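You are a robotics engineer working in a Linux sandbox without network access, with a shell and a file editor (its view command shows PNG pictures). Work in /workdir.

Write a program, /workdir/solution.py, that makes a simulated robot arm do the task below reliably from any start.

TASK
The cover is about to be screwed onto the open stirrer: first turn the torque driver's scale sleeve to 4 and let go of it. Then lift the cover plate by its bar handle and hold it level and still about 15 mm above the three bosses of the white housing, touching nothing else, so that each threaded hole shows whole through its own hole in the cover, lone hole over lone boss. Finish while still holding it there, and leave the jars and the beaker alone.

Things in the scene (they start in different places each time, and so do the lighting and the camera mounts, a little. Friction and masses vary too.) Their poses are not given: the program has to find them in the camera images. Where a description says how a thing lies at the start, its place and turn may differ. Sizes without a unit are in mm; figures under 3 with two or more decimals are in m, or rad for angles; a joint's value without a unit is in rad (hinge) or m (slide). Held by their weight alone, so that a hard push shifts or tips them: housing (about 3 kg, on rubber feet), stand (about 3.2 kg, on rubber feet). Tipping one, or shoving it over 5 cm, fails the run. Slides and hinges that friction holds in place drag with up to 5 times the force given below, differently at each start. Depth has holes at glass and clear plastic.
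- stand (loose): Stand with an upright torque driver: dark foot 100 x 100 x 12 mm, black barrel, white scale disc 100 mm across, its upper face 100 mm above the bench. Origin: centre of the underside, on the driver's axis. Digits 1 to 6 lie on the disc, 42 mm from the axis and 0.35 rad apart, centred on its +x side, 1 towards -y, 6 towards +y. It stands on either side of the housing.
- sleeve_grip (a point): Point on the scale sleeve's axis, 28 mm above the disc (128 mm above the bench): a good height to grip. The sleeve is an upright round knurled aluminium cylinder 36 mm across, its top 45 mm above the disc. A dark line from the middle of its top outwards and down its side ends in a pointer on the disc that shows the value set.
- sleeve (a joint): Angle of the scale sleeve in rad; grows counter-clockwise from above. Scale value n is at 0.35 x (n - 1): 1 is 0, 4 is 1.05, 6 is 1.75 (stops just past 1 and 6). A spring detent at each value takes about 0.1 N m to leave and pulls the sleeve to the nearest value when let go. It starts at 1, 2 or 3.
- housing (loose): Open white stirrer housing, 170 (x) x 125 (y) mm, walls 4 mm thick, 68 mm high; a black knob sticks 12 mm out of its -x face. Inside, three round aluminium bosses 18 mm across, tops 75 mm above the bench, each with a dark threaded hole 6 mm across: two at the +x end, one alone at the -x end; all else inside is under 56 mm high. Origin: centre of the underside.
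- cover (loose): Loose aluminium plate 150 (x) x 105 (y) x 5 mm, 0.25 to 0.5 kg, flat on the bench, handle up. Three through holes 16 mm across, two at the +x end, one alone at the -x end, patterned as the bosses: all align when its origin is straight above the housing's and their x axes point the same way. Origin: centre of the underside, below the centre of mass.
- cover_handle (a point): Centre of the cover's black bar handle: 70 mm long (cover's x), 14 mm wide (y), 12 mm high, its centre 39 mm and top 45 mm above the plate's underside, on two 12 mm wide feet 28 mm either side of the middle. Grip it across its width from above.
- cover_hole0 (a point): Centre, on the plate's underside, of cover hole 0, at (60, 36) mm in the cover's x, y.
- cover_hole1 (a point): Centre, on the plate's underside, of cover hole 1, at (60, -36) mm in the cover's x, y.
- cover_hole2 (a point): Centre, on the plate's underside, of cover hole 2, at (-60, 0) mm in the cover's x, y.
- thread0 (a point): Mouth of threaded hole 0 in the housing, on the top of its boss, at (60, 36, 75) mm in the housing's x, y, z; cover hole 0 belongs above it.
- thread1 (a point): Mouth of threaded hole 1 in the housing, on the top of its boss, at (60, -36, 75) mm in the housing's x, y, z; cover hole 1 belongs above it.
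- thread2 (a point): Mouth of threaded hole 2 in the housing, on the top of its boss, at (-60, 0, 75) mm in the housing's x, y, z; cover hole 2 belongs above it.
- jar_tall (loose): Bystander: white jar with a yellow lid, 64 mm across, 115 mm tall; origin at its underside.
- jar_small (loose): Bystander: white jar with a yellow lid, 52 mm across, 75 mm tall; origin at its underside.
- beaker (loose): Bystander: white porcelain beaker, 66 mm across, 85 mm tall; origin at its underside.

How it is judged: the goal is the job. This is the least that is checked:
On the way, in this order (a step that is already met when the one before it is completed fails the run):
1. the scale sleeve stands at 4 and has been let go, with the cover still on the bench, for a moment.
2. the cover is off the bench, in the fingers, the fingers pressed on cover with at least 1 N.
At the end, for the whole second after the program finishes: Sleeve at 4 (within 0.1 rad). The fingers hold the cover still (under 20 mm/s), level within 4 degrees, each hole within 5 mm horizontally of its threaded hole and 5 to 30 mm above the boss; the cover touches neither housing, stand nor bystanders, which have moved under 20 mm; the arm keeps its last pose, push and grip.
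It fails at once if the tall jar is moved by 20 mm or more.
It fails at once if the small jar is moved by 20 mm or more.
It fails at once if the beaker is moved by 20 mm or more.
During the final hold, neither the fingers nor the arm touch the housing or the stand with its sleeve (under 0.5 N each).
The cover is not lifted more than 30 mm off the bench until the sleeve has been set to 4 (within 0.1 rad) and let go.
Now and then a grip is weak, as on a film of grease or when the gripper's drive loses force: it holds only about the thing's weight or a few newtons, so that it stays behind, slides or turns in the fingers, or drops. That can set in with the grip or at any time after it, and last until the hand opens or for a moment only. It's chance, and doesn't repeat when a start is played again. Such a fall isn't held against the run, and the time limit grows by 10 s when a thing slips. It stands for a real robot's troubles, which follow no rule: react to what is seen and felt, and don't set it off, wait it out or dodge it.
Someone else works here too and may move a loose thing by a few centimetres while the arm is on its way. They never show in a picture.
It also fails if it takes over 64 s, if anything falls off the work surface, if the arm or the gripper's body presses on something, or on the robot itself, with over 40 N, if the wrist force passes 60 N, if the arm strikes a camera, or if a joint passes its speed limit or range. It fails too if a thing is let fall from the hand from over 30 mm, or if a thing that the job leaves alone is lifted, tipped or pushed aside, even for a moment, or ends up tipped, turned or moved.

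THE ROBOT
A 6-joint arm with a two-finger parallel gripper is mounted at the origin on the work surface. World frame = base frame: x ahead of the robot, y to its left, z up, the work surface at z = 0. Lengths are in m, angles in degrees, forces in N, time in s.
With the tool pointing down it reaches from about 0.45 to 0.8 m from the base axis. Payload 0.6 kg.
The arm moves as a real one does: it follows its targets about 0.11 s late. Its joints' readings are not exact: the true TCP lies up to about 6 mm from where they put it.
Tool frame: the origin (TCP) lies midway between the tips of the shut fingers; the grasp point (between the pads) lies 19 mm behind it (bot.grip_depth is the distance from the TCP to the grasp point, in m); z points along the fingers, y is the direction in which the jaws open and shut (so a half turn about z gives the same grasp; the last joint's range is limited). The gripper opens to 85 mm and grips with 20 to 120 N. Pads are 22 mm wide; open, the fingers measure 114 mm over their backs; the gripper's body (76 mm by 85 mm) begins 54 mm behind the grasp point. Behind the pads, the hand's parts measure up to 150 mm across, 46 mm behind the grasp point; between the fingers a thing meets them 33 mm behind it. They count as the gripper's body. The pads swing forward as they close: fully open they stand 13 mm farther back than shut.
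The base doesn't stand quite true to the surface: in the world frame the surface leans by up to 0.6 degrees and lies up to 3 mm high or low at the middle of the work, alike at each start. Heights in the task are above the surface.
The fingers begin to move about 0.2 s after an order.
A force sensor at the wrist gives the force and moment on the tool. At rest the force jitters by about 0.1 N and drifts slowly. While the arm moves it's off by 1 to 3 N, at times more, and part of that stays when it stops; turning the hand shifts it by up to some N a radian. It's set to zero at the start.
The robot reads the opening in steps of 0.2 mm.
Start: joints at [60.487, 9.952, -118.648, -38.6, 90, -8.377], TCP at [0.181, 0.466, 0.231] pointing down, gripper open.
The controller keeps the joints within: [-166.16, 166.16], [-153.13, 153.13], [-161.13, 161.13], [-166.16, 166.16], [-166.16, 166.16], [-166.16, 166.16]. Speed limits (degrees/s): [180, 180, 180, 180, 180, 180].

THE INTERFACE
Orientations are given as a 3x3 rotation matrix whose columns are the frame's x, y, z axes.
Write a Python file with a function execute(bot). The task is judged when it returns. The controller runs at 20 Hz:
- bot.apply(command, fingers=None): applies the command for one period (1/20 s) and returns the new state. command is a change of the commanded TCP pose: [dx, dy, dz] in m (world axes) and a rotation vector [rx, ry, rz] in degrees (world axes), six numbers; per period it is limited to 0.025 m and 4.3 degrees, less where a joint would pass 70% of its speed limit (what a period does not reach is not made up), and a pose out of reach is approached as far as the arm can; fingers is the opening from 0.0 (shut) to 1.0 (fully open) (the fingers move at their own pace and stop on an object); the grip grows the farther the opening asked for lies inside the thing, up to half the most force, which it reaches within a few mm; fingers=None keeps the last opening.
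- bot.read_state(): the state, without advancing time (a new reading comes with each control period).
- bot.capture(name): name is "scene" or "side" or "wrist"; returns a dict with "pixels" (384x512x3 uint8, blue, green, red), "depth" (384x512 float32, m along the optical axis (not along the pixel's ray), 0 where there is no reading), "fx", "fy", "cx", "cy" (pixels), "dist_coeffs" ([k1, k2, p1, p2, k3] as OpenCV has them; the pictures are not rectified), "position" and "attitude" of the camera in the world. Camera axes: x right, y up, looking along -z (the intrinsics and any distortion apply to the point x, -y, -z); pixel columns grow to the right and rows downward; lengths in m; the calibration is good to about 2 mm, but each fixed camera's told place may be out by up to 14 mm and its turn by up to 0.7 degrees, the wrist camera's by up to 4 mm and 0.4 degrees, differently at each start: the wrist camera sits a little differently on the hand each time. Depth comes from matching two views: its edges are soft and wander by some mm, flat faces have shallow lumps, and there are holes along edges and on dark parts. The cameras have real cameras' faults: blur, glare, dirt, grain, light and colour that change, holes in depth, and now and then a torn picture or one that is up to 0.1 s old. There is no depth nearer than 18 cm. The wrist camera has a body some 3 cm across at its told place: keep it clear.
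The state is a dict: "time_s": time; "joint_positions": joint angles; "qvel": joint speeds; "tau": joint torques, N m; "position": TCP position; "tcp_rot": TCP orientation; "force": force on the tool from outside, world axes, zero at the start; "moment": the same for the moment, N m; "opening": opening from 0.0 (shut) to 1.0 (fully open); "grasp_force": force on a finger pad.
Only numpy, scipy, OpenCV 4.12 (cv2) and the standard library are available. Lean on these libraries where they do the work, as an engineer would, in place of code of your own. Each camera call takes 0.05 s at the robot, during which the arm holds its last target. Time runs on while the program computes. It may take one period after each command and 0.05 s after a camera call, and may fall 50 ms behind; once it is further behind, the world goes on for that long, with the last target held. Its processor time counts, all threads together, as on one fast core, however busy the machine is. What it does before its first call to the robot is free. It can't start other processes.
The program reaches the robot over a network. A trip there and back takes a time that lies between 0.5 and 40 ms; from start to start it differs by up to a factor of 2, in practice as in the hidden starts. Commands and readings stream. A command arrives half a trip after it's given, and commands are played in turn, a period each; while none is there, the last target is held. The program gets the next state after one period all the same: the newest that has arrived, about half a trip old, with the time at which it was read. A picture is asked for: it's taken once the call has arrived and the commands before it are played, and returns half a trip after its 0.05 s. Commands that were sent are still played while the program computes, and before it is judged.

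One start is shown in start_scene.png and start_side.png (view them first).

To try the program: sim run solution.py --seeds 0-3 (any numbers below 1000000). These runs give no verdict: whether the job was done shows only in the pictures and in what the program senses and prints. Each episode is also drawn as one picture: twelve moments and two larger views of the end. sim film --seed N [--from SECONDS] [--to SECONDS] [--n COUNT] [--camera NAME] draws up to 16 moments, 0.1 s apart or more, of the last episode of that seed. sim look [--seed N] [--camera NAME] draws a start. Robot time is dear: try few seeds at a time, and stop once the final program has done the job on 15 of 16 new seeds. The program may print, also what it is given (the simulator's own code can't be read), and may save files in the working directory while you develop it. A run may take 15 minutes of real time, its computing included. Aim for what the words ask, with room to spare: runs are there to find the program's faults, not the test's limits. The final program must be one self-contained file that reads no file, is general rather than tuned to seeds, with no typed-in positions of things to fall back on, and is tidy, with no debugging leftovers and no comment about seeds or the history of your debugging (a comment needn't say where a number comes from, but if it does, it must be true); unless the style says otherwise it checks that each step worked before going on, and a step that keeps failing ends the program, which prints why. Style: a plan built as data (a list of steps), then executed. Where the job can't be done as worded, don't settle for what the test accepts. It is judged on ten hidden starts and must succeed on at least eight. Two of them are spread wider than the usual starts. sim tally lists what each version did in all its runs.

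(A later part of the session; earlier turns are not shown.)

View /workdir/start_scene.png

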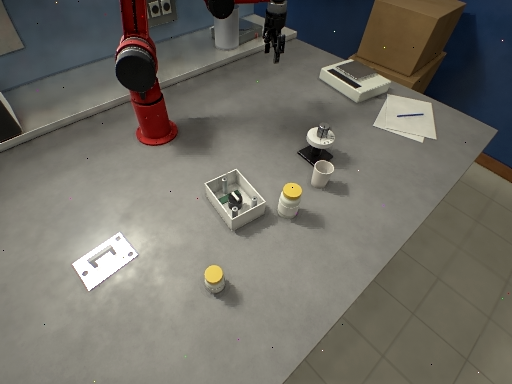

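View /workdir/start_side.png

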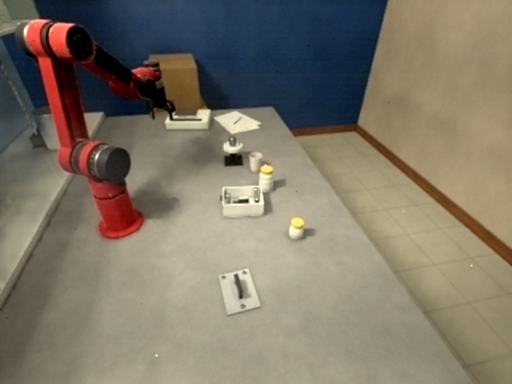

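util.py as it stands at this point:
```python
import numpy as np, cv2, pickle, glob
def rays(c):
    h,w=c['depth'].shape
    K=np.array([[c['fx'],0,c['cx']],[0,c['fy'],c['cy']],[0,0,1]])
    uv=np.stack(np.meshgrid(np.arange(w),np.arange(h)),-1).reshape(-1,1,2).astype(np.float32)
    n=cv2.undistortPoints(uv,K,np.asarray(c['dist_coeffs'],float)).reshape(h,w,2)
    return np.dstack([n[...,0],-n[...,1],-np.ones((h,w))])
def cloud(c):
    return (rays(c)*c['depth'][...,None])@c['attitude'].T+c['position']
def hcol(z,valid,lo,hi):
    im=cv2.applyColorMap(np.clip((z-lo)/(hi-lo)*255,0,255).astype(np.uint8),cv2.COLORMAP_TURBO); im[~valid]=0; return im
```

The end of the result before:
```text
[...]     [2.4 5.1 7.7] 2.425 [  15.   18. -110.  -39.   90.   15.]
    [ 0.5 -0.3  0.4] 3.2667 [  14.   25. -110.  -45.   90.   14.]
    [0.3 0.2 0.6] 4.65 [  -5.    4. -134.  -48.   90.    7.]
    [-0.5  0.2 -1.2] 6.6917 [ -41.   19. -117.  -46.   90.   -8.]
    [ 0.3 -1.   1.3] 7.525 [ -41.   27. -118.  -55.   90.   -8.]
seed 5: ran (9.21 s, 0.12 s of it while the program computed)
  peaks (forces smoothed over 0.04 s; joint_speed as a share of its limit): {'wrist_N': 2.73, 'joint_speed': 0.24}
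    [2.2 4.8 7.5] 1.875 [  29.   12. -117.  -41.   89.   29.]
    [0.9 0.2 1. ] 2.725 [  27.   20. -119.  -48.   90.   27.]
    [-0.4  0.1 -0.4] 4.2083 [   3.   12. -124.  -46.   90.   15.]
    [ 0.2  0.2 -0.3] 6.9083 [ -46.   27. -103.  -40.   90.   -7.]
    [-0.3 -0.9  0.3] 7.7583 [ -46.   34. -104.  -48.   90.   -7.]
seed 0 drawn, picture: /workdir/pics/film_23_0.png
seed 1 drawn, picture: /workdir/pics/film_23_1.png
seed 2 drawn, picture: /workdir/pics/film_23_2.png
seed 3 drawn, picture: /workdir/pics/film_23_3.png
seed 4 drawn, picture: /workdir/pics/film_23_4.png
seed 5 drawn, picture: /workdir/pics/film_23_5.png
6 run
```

```bash
cd /workdir; cat > v1.py <<'E'
from util import *
import sys
for tag,idx in(('a',(0,3)),('b',(5,10))):
  rows=[]
  for s in range(6):
    d=pickle.load(open('data/w_%02d.pkl'%s,'rb'))
    r=[]
    for i in idx:
        c=d['shots'][i][1];P=cloud(c);r+=[c['pixels'],hcol(P[...,2],c['depth']>0,-.01,.16 if tag=='a' else .08)]
    rows.append(np.hstack(r))
  cv2.imwrite('m%s1.png'%tag,np.vstack(rows[:3]));cv2.imwrite('m%s2.png'%tag,np.vstack(rows[3:]))
E
python3 v1.py
```

View /workdir/ma1.png

View /workdir/ma2.png

View /workdir/mb1.png

View /workdir/mb2.png

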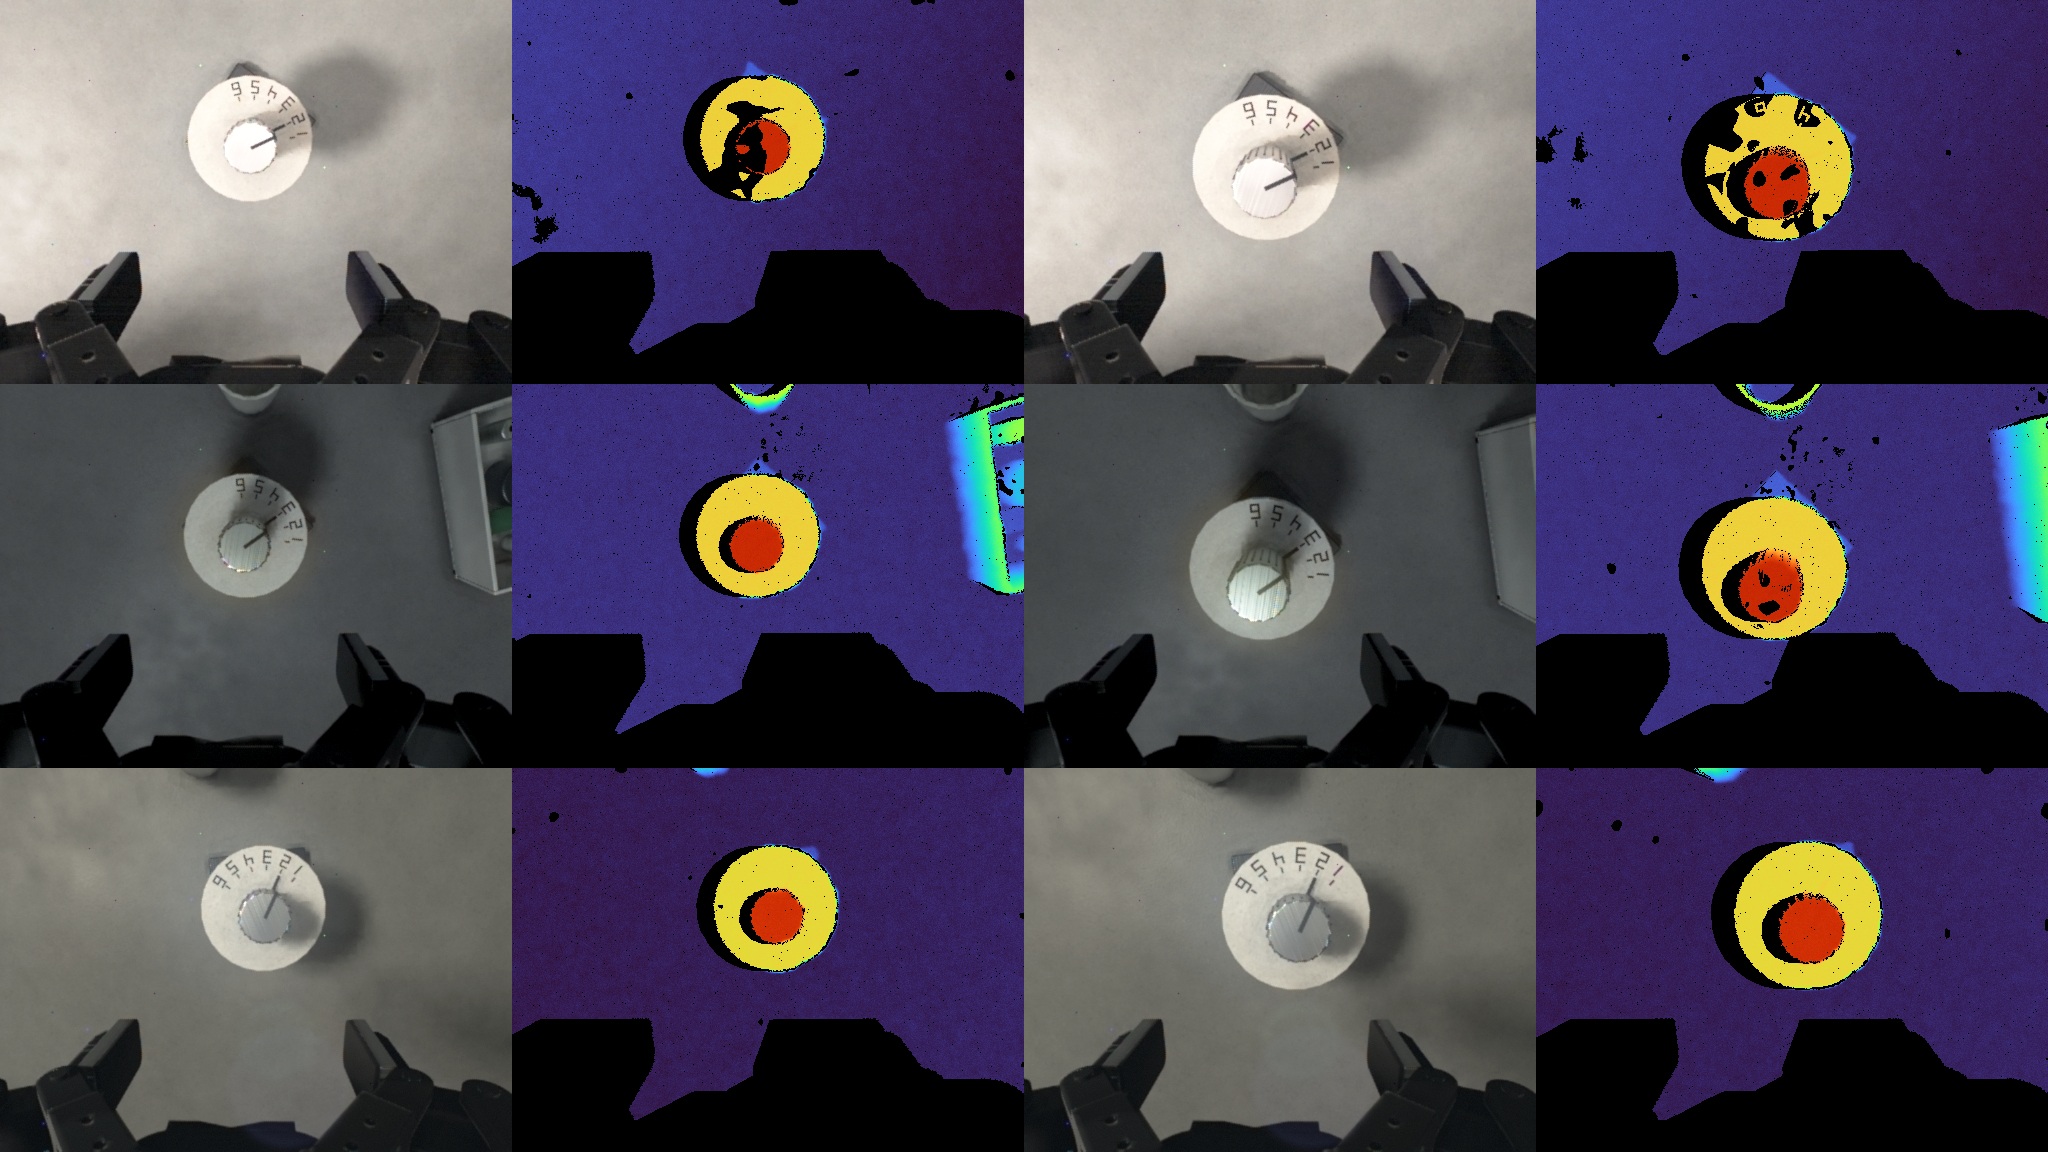

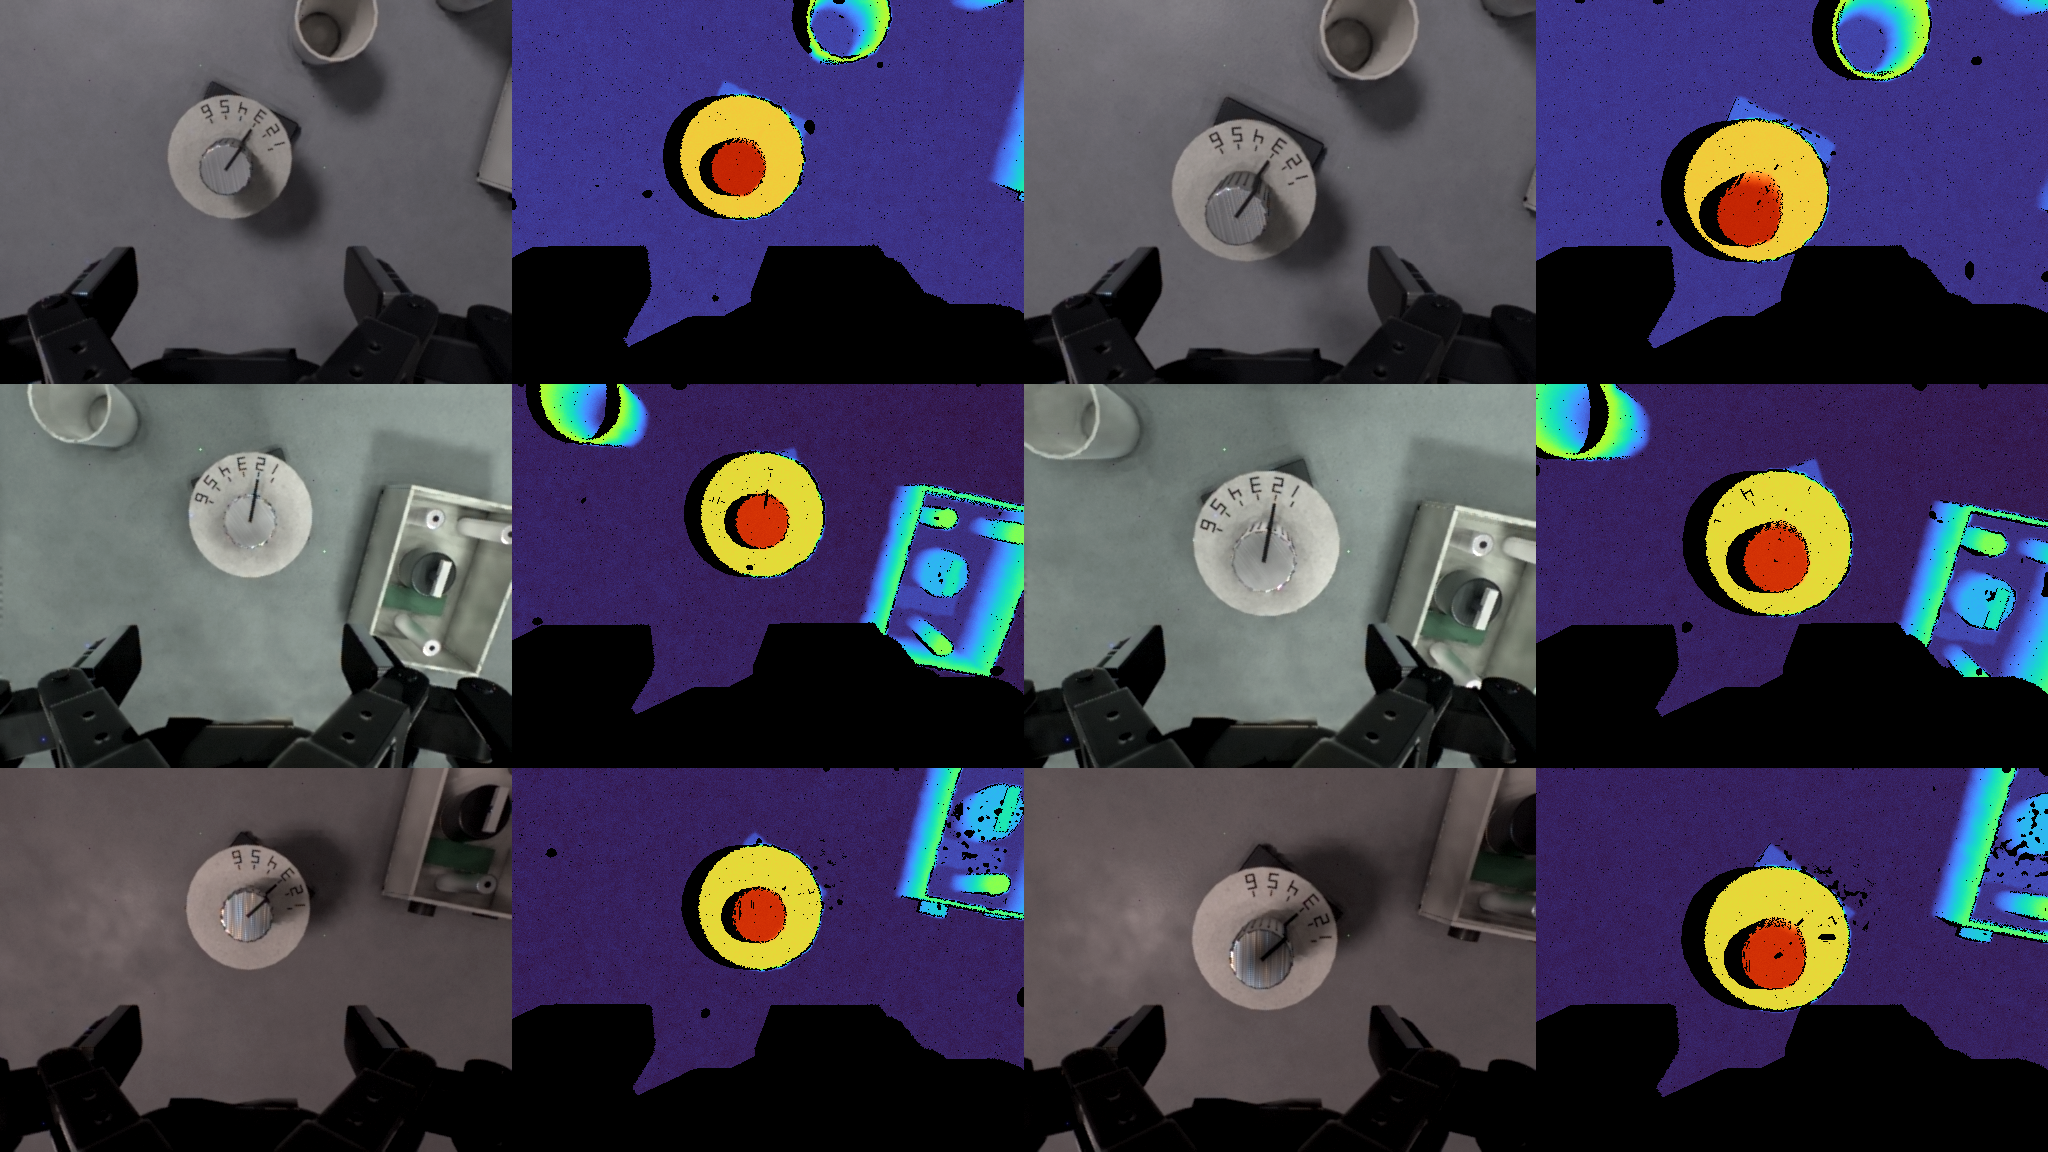

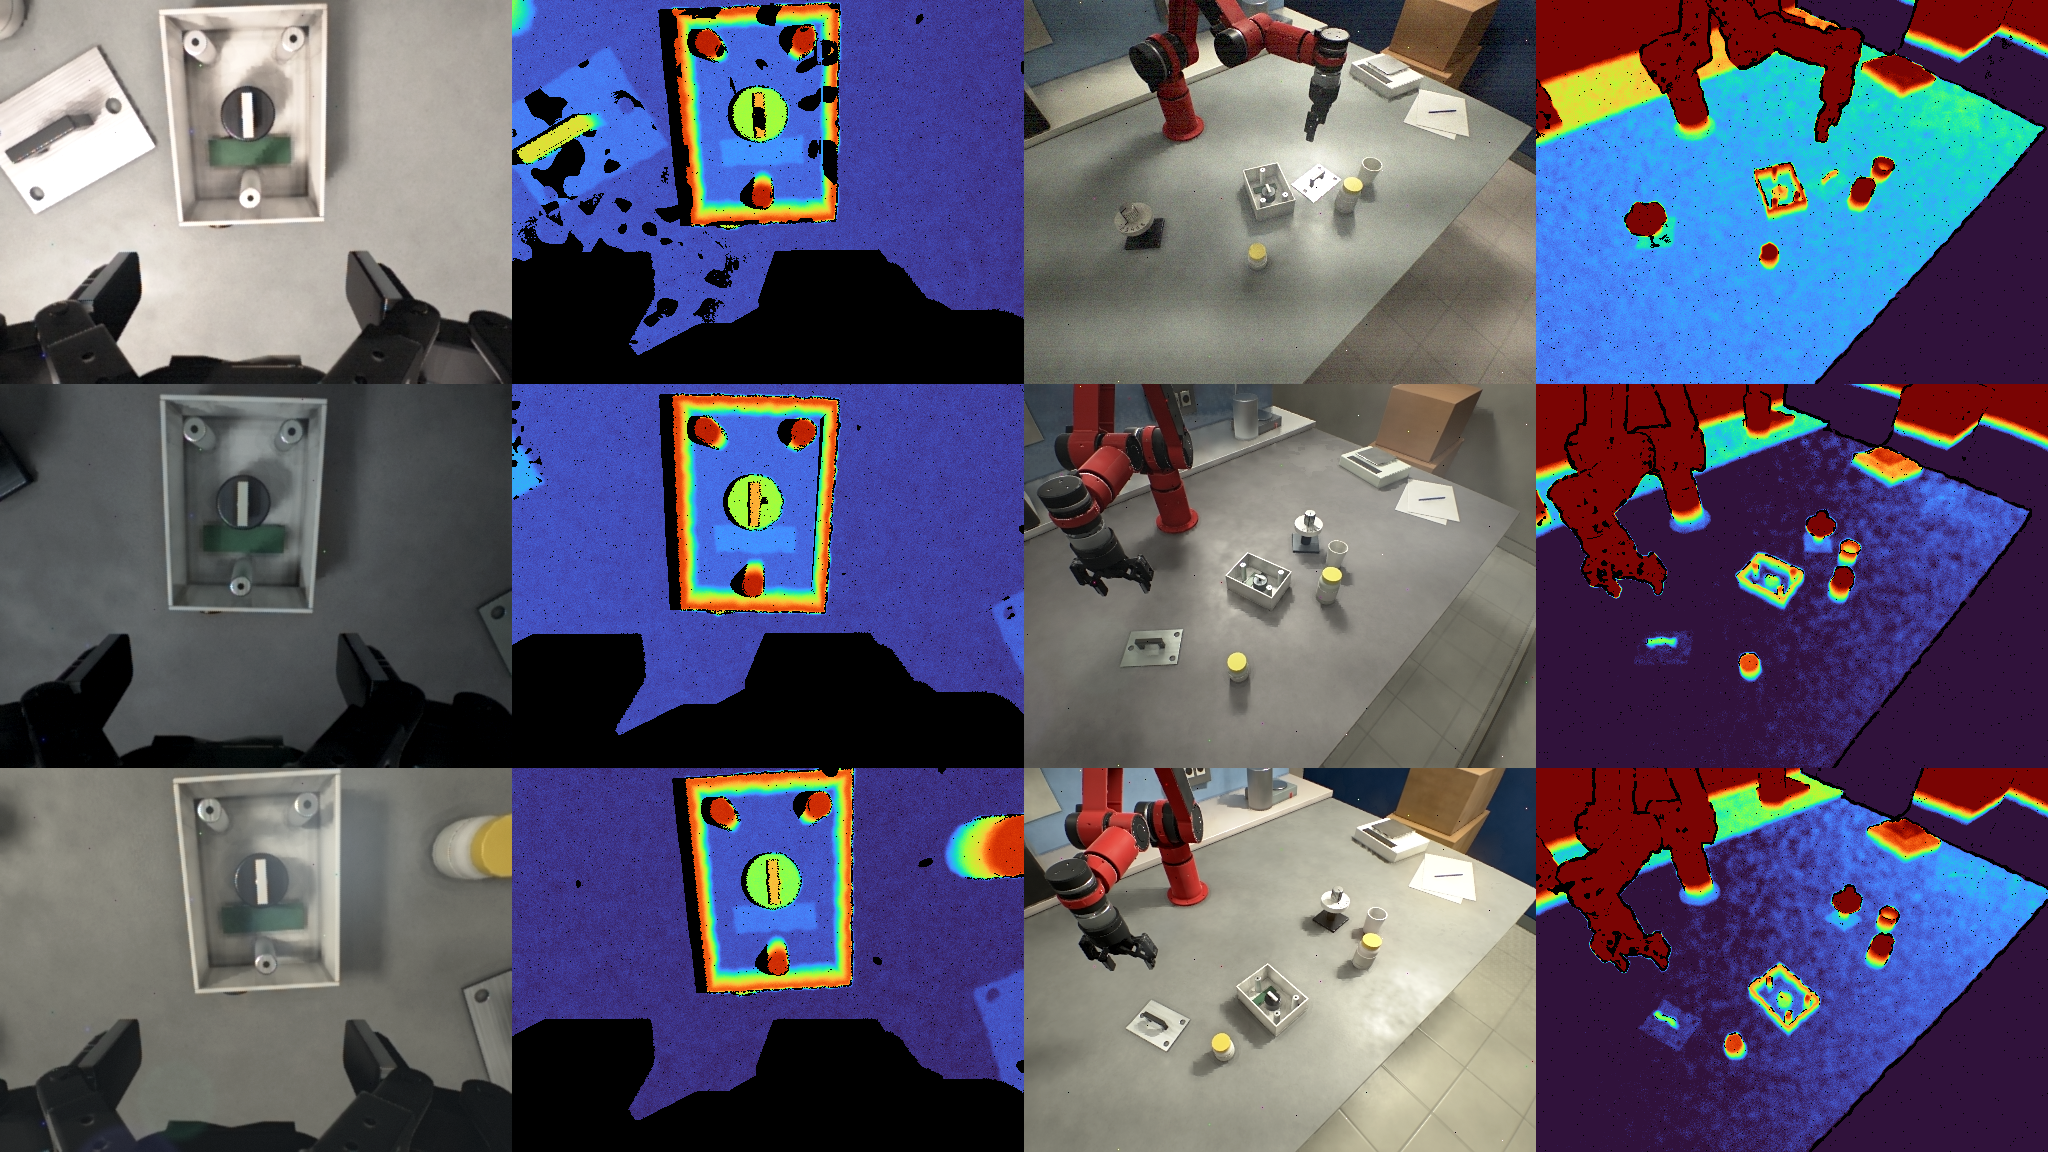

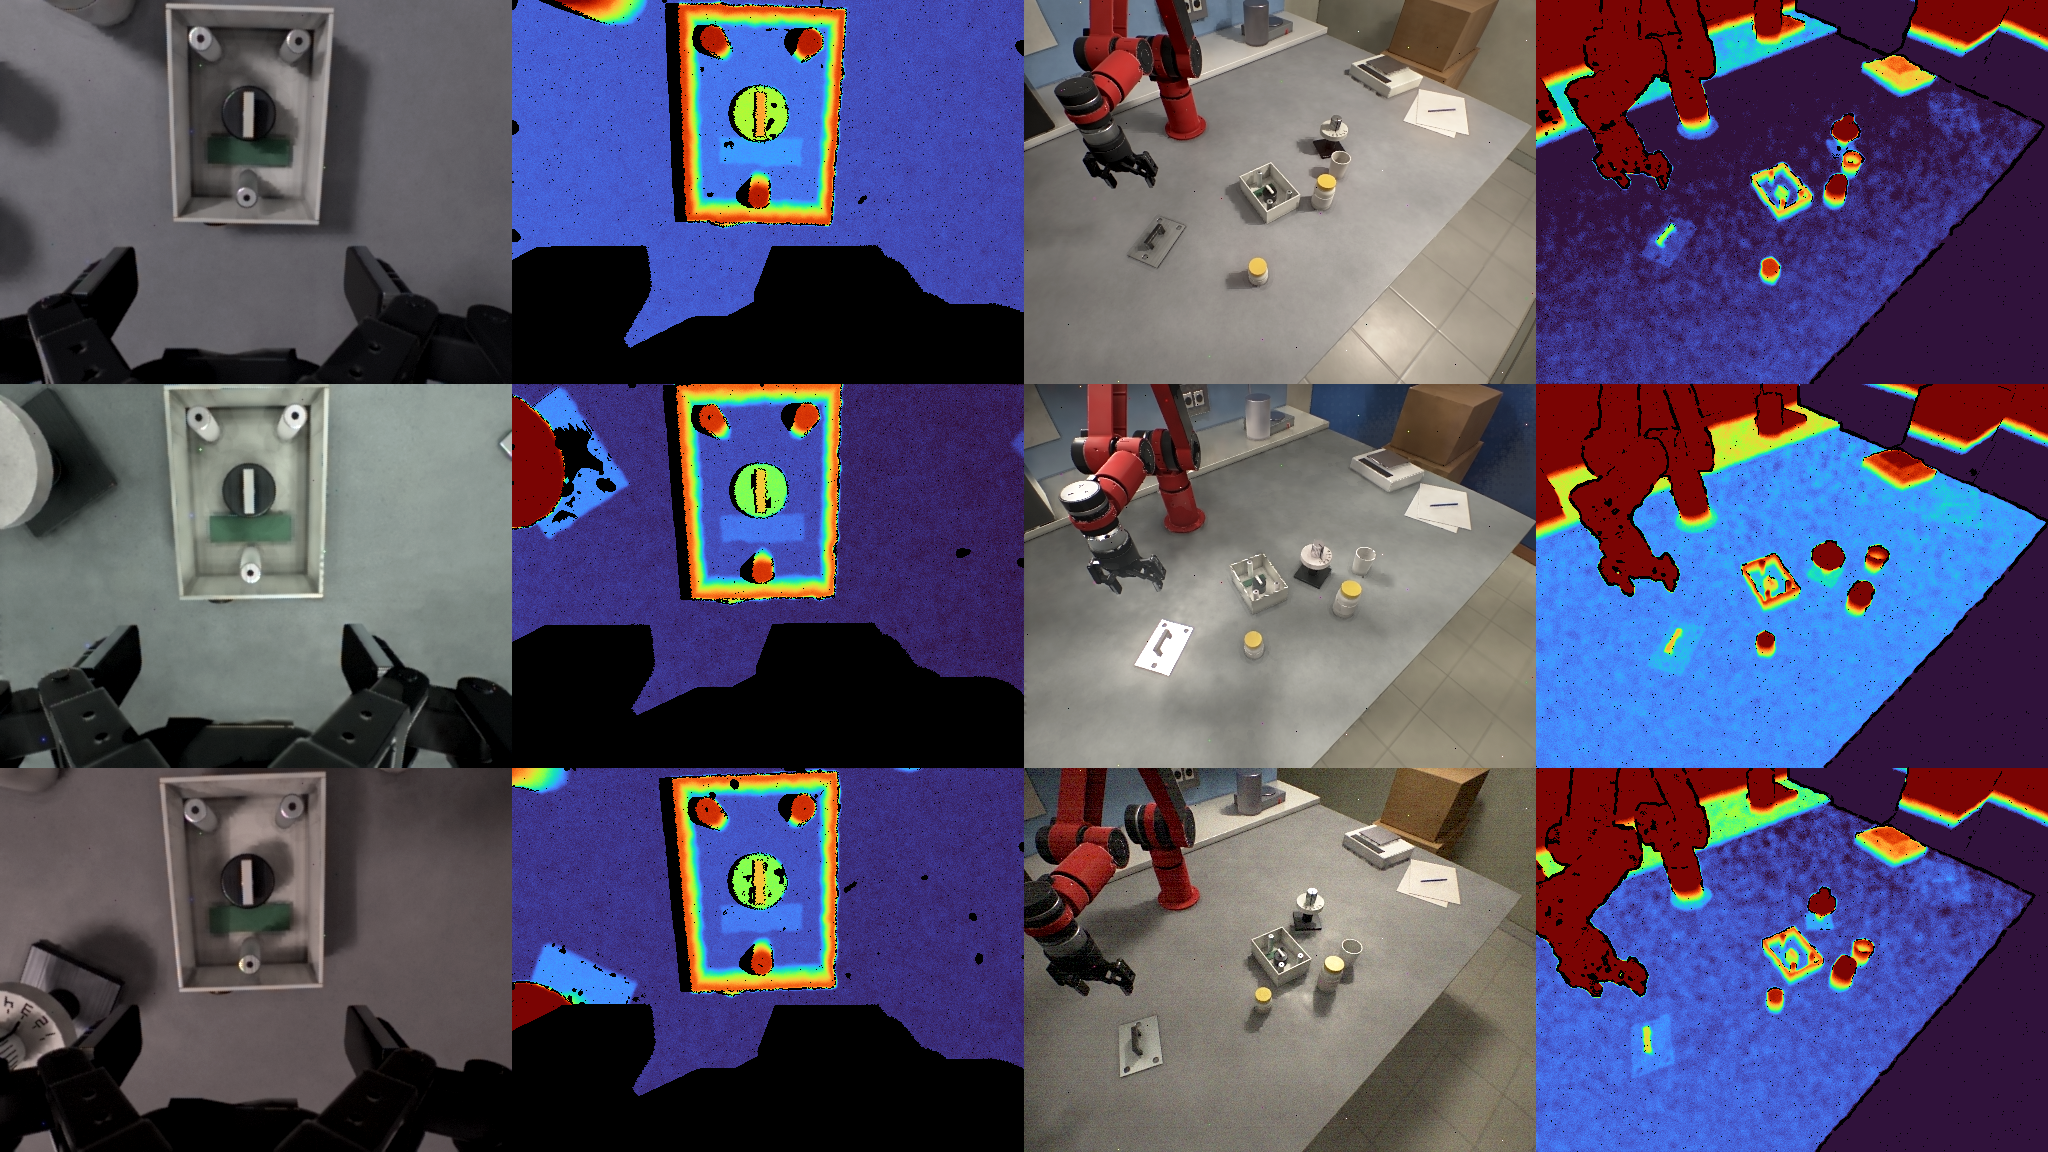

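```bash
cd /workdir; cat > v1.py <<'E'
from util import *
rows=[]
for s in range(6):
    d=pickle.load(open('data/w_%02d.pkl'%s,'rb'))
    r=[]
    c=d['shots'][8][1];P=cloud(c);r+=[c['pixels'],hcol(P[...,2],c['depth']>0,-.01,.05)]
    rows.append(np.hstack(r))
cv2.imwrite('m.png',np.vstack([np.hstack(rows[i:i+2]) for i in(0,2,4)]))
np.set_printoptions(precision=1,suppress=True,linewidth=200)
d=pickle.load(open('data/w_01.pkl','rb'))
for p,R,s in d['log'][:110]: print('%.2f'%s['time_s'],p*1e3,(s['position']-p)*1e3,s['force'])
E
python3 v1.py
```

View /workdir/m.png

```text
0.25 [179.  461.2 223.4] [-1.   0.2 -0.2] [-0.1  0.  -0.7]
0.30 [181.8 460.2 223.3] [-3.8  1.1 -0.2] [-0.5  0.1 -0.3]
0.35 [186.5 458.7 223.3] [-7.6  2.6  0.2] [-0.9  0.3 -0.3]
0.40 [192.9 456.4 223.2] [-11.1   4.8   1.4] [-0.6  0.1 -0.1]
0.45 [201.  453.5 223.1] [-14.5   7.5   3.1] [-1.1  0.5  0.2]
0.50 [210.6 449.8 223. ] [-17.5  10.    4.6] [-0.8  1.1  0.5]
0.55 [221.5 445.2 222.9] [-20.5  12.1   5.6] [-0.3  1.3  0.5]
0.60 [233.6 439.9 222.7] [-23.4  14.1   6.3] [-0.6  0.6 -0. ]
0.65 [246.6 433.7 222.5] [-26.   16.1   6.6] [-0.5  0.6 -0.9]
0.70 [260.3 426.6 222.4] [-28.1  18.    6.5] [-0.3  0.4 -1.2]
0.75 [274.6 418.7 222.2] [-29.8  20.    6.5] [-0.2  1.  -1.8]
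0.80 [289. 410. 222.] [-30.8  22.    6.5] [-0.6 -0.1 -0.1]
0.85 [303.6 400.6 221.8] [-31.3  23.8   6.6] [-0.9 -0.  -0.5]
0.90 [317.8 390.6 221.6] [-31.3  25.4   6.6] [-0.3  0.6 -0.2]
0.95 [331.7 380.2 221.4] [-30.8  26.7   6.6] [-0.   0.3 -0.3]
1.00 [345.  369.5 221.2] [-29.8  27.6   6.5] [-0.2 -0.3  0.8]
1.05 [357.5 358.7 221. ] [-28.4  28.2   6.5] [-0.9 -0.1  0.6]
1.10 [369.  348.1 220.8] [-26.6  28.2   6.5] [-1.   0.1 -0.4]
1.15 [379.5 337.9 220.7] [-24.5  27.8   6.4] [-1.  -0.5 -1.5]
1.20 [388.9 328.2 220.5] [-22.1  26.9   6.4] [ 0.  -0.1 -0.7]
1.25 [397.1 319.3 220.4] [-19.5  25.5   6.3] [ 0.1 -0.2  0. ]
1.30 [404.1 311.3 220.3] [-16.8  23.6   6.3] [-0.3 -0.3  0.9]
1.35 [409.8 304.6 220.2] [-14.   21.2   6.2] [-0.  -0.5  0. ]
1.40 [414.3 299.2 220.1] [-11.2  18.5   6.2] [ 0.6 -0.3 -0.5]
1.45 [417.5 295.2 220. ] [-8.3 15.3  6.1] [ 0.9  0.1 -0.7]
1.50 [419.4 292.8 220. ] [-5.4 11.9  6. ] [ 0.  -0.8 -0.5]
1.55 [420. 292. 220.] [-2.4  8.5  6.1] [ 0.2 -0.4 -0.3]
1.60 [420. 292. 220.] [0.  5.9 6.4] [-0.2 -0.2 -0.9]
1.65 [420. 292. 220.] [1.3 4.8 6.8] [-0.3  0.  -0.2]
1.70 [420. 292. 220.] [1.8 4.7 7.1] [-0.5 -0.1 -0.3]
1.75 [420. 292. 220.] [1.9 4.7 7.3] [-0.6  0.  -0.2]
1.80 [420. 292. 220.] [2.  4.8 7.3] [-0.7  0.  -0.1]
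1.85 [420. 292. 220.] [2.1 4.8 7.4] [-0.5  0.1 -0. ]
1.90 [420. 292. 220.] [2.2 4.9 7.6] [-0.4  0.  -0.2]
2.13 [423.4 296.6 224.4] [-1.   0.4  3.4] [-0.9  0.1 -0.2]
2.18 [426.6 295.7 215.7] [-3.5  1.4 12.1] [-1.4  0.2 -0.2]
2.23 [431.1 294.5 203.8] [-5.3  3.2 22.7] [-0.4  0.5  1.7]
2.28 [435.5 293.3 191.9] [-6.   4.3 28.9] [-0.2  0.7  2.9]
2.33 [438.8 292.3 183.2] [-5.9  3.8 26.8] [-0.3  0.2  1.1]
2.38 [440. 292. 180.] [-4.5  2.1 17.3] [ 0.2  0.4 -0.8]
2.43 [440. 292. 180.] [-2.7  0.2  6.8] [-0.3 -0.9 -2.4]
2.48 [440. 292. 180.] [-1.6 -0.8  0.9] [ 0.1 -0.2 -2.8]
2.53 [440. 292. 180.] [-0.4 -0.6 -0.3] [-0.6  0.3 -1.3]
2.58 [440. 292. 180.] [0.8 0.  0.9] [-0.2  0.5  0.1]
2.63 [440. 292. 180.] [1.2 0.3 1.5] [-0.4  0.2  0.4]
2.68 [440. 292. 180.] [0.9 0.2 0.9] [-0.4 -0.1 -0.5]
2.73 [440. 292. 180.] [0.9 0.1 0.9] [-0.8  0.1 -0.6]
2.91 [441.2 291.1 181. ] [-0.5  1.1 -0.2] [-0.7 -0.  -0.3]
2.96 [442.3 287.9 181.2] [-1.5  4.1 -0.4] [-1.   0.5  0. ]
3.01 [444.  282.6 181.5] [-3.1  8.3 -1. ] [-1.1  1.  -0.3]
3.06 [446.2 275.3 182. ] [-4.6 12.7 -1.5] [-0.8  0.7 -0.5]
3.11 [448.8 266.1 182.6] [-5.7 17.1 -1.8] [-0.6  0.6 -0.7]
3.16 [451.7 255.1 183.3] [-6.5 21.3 -2. ] [-0.2  0.4 -0.3]
3.21 [454.7 242.5 184.1] [-6.9 25.4 -2.2] [ 0.2  0.7 -1.5]
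3.26 [457.7 228.4 185. ] [-7.  29.  -2.4] [-0.1  1.2 -0.7]
3.31 [460.4 213.2 186. ] [-6.8 32.2 -2.6] [-0.7  1.5 -0.6]
3.36 [462.8 197.  187.1] [-6.1 34.8 -2.7] [-1.5  0.7 -0.5]
3.41 [464.6 180.1 188.2] [-5.2 36.9 -2.7] [ 0.4  0.3 -0. ]
3.46 [465.9 162.8 189.3] [-3.9 38.4 -2.8] [-0.4  0.3  0.3]
3.51 [466.6 145.4 190.5] [-2.6 39.2 -2.8] [-1.2  0.5  0.1]
3.56 [466.6 128.1 191.6] [-1.1 39.4 -2.7] [-0.7 -0.1 -0.8]
3.61 [466.  111.3 192.7] [ 0.4 39.  -2.6] [-0.   0.2 -1.4]
3.66 [464.8  95.1 193.8] [ 1.8 38.  -2.5] [-0.3 -0.1 -1.2]
3.71 [463.2  79.8 194.9] [ 3.1 36.4 -2.3] [-0.1 -0.1 -0.6]
3.76 [461.2  65.6 195.9] [ 4.3 34.2 -2. ] [ 0.4 -0.  -0.9]
3.81 [459.   52.8 196.8] [ 5.2 31.6 -1.6] [-0.1 -0.6 -0.2]
3.86 [456.8  41.3 197.6] [ 5.7 28.6 -1.4] [-0.5 -0.3 -0.6]
3.91 [454.6  31.5 198.3] [ 5.7 25.3 -1.2] [-1.3 -0.5 -0.5]
3.96 [452.5  23.3 198.9] [ 5.5 21.6 -0.9] [-1.1 -0.5 -1.4]
4.01 [450.8  16.9 199.4] [ 5.  17.7 -0.6] [-0.8 -0.1 -0.9]
4.06 [449.5  12.3 199.7] [ 4.2 13.7 -0.3] [-0.  -0.3 -0.2]
4.11 [448.7   9.5 199.9] [3.2 9.6 0. ] [ 0.1 -0.6 -0.3]
4.16 [448.4   8.5 200. ] [2.1 5.3 0.4] [-0.4 -0.7  0.1]
4.21 [448.4   8.5 200. ] [1.1 2.  0.6] [-0.3 -1.1 -0.3]
4.26 [448.4   8.5 200. ] [0.6 0.5 0.5] [-0.4 -0.8 -0.1]
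4.31 [448.4   8.5 200. ] [ 0.2 -0.   0.3] [-0.3 -0.2 -0.3]
4.36 [448.4   8.5 200. ] [-0.  -0.   0.1] [-0.4  0.2 -0.4]
4.41 [448.4   8.5 200. ] [-0.1 -0.   0. ] [-0.7  0.2 -0.1]
4.46 [448.4   8.5 200. ] [-0.1 -0.1  0. ] [-0.6 -0.1 -0.2]
4.51 [448.4   8.5 200. ] [-0.2 -0.1 -0. ] [-0.5  0.1 -0.4]
4.75 [448.5   7.7 199.9] [-0.4  0.8 -0.1] [-0.4  0.3 -0.3]
4.80 [449.3   5.3 199.9] [-1.1  3.1 -0.1] [-0.4  0.7 -0.1]
4.85 [450.5   1.3 199.7] [-2.3  6.2 -0.2] [-0.1  0.6  0.1]
4.90 [452.1  -4.3 199.5] [-3.8  9.7 -0.6] [-0.9  0.8 -0.2]
4.95 [454.1 -11.4 199.3] [-4.8 13.2 -0.7] [-0.9  0.2 -0.6]
5.00 [456.3 -20.  199. ] [-5.1 16.6 -0.4] [-1.   0.3  0.3]
5.05 [458.6 -30.  198.7] [-5.4 19.9 -0.1] [-1.2  0.6 -0.2]
5.10 [461.  -41.4 198.3] [-5.5 23.   0.1] [-0.3  1.2 -0.3]
5.15 [463.2 -54.1 197.9] [-5.5 26.1  0.1] [-0.4  0.4  0.2]
5.20 [465.3 -68.  197.5] [-5.3 29.   0.1] [-0.6  0.9 -0.1]
5.25 [467.  -82.9 197. ] [-4.7 31.7  0.2] [-0.5  1.2 -1.4]
5.30 [468.3 -98.7 196.5] [-3.9 34.   0.2] [-0.6  0.1  0.1]
5.35 [ 469.  -115.3  196. ] [-2.9 36.   0.2] [-0.5 -0.6 -0.1]
5.40 [ 469.2 -132.4  195.5] [-1.7 37.6  0.2] [-0.6 -0.2 -0.8]
5.45 [ 468.8 -149.8  195. ] [-0.3 38.8  0.1] [ 0.2  0.4 -0.7]
5.50 [ 467.7 -167.3  194.5] [ 1.1 39.5  0.1] [-0.3 -0.4 -0.1]
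5.55 [ 465.9 -184.7  193.9] [ 2.5 39.7  0. ] [ 0.6 -0.   0.4]
5.60 [ 463.6 -201.8  193.4] [ 3.9 39.4 -0.1] [-0.3  1.  -0.8]
5.65 [ 460.7 -218.4  193. ] [ 5.2 38.6 -0.2] [ 0.5  0.3 -1.2]
5.70 [ 457.5 -234.3  192.5] [ 6.2 37.3 -0.3] [-0.8 -0.4 -0.9]
5.75 [ 453.9 -249.2  192.1] [ 7.1 35.5 -0.4] [-0.1  1.4 -0.8]
5.80 [ 450.1 -263.   191.6] [ 7.6 33.3 -0.6] [-0.1 -0.1 -0.6]
5.85 [ 446.4 -275.6  191.3] [ 7.9 30.7 -0.7] [-0.6 -0.3 -0.5]
5.90 [ 442.7 -286.7  191. ] [ 7.8 27.7 -0.9] [-1.2  0.2 -0.4]
5.95 [ 439.4 -296.3  190.7] [ 7.3 24.4 -1. ] [-1.5 -0.1 -0.8]
6.00 [ 436.4 -304.4  190.4] [ 6.6 20.9 -1.2] [-1.5 -1.3  0.1]
6.05 [ 434.  -310.7  190.2] [ 5.5 17.1 -1.4] [-0.4 -1.   0.4]
6.10 [ 432.1 -315.2  190.1] [ 4.2 13.1 -1.5] [-1.1 -0.1 -0.2]
6.15 [ 431.  -317.9  190. ] [ 2.7  9.1 -1.7] [-0.8 -0.3 -0.4]
6.20 [ 430.6 -318.9  190. ] [ 1.2  5.1 -1.7] [-1.4  0.1 -0.1]
```

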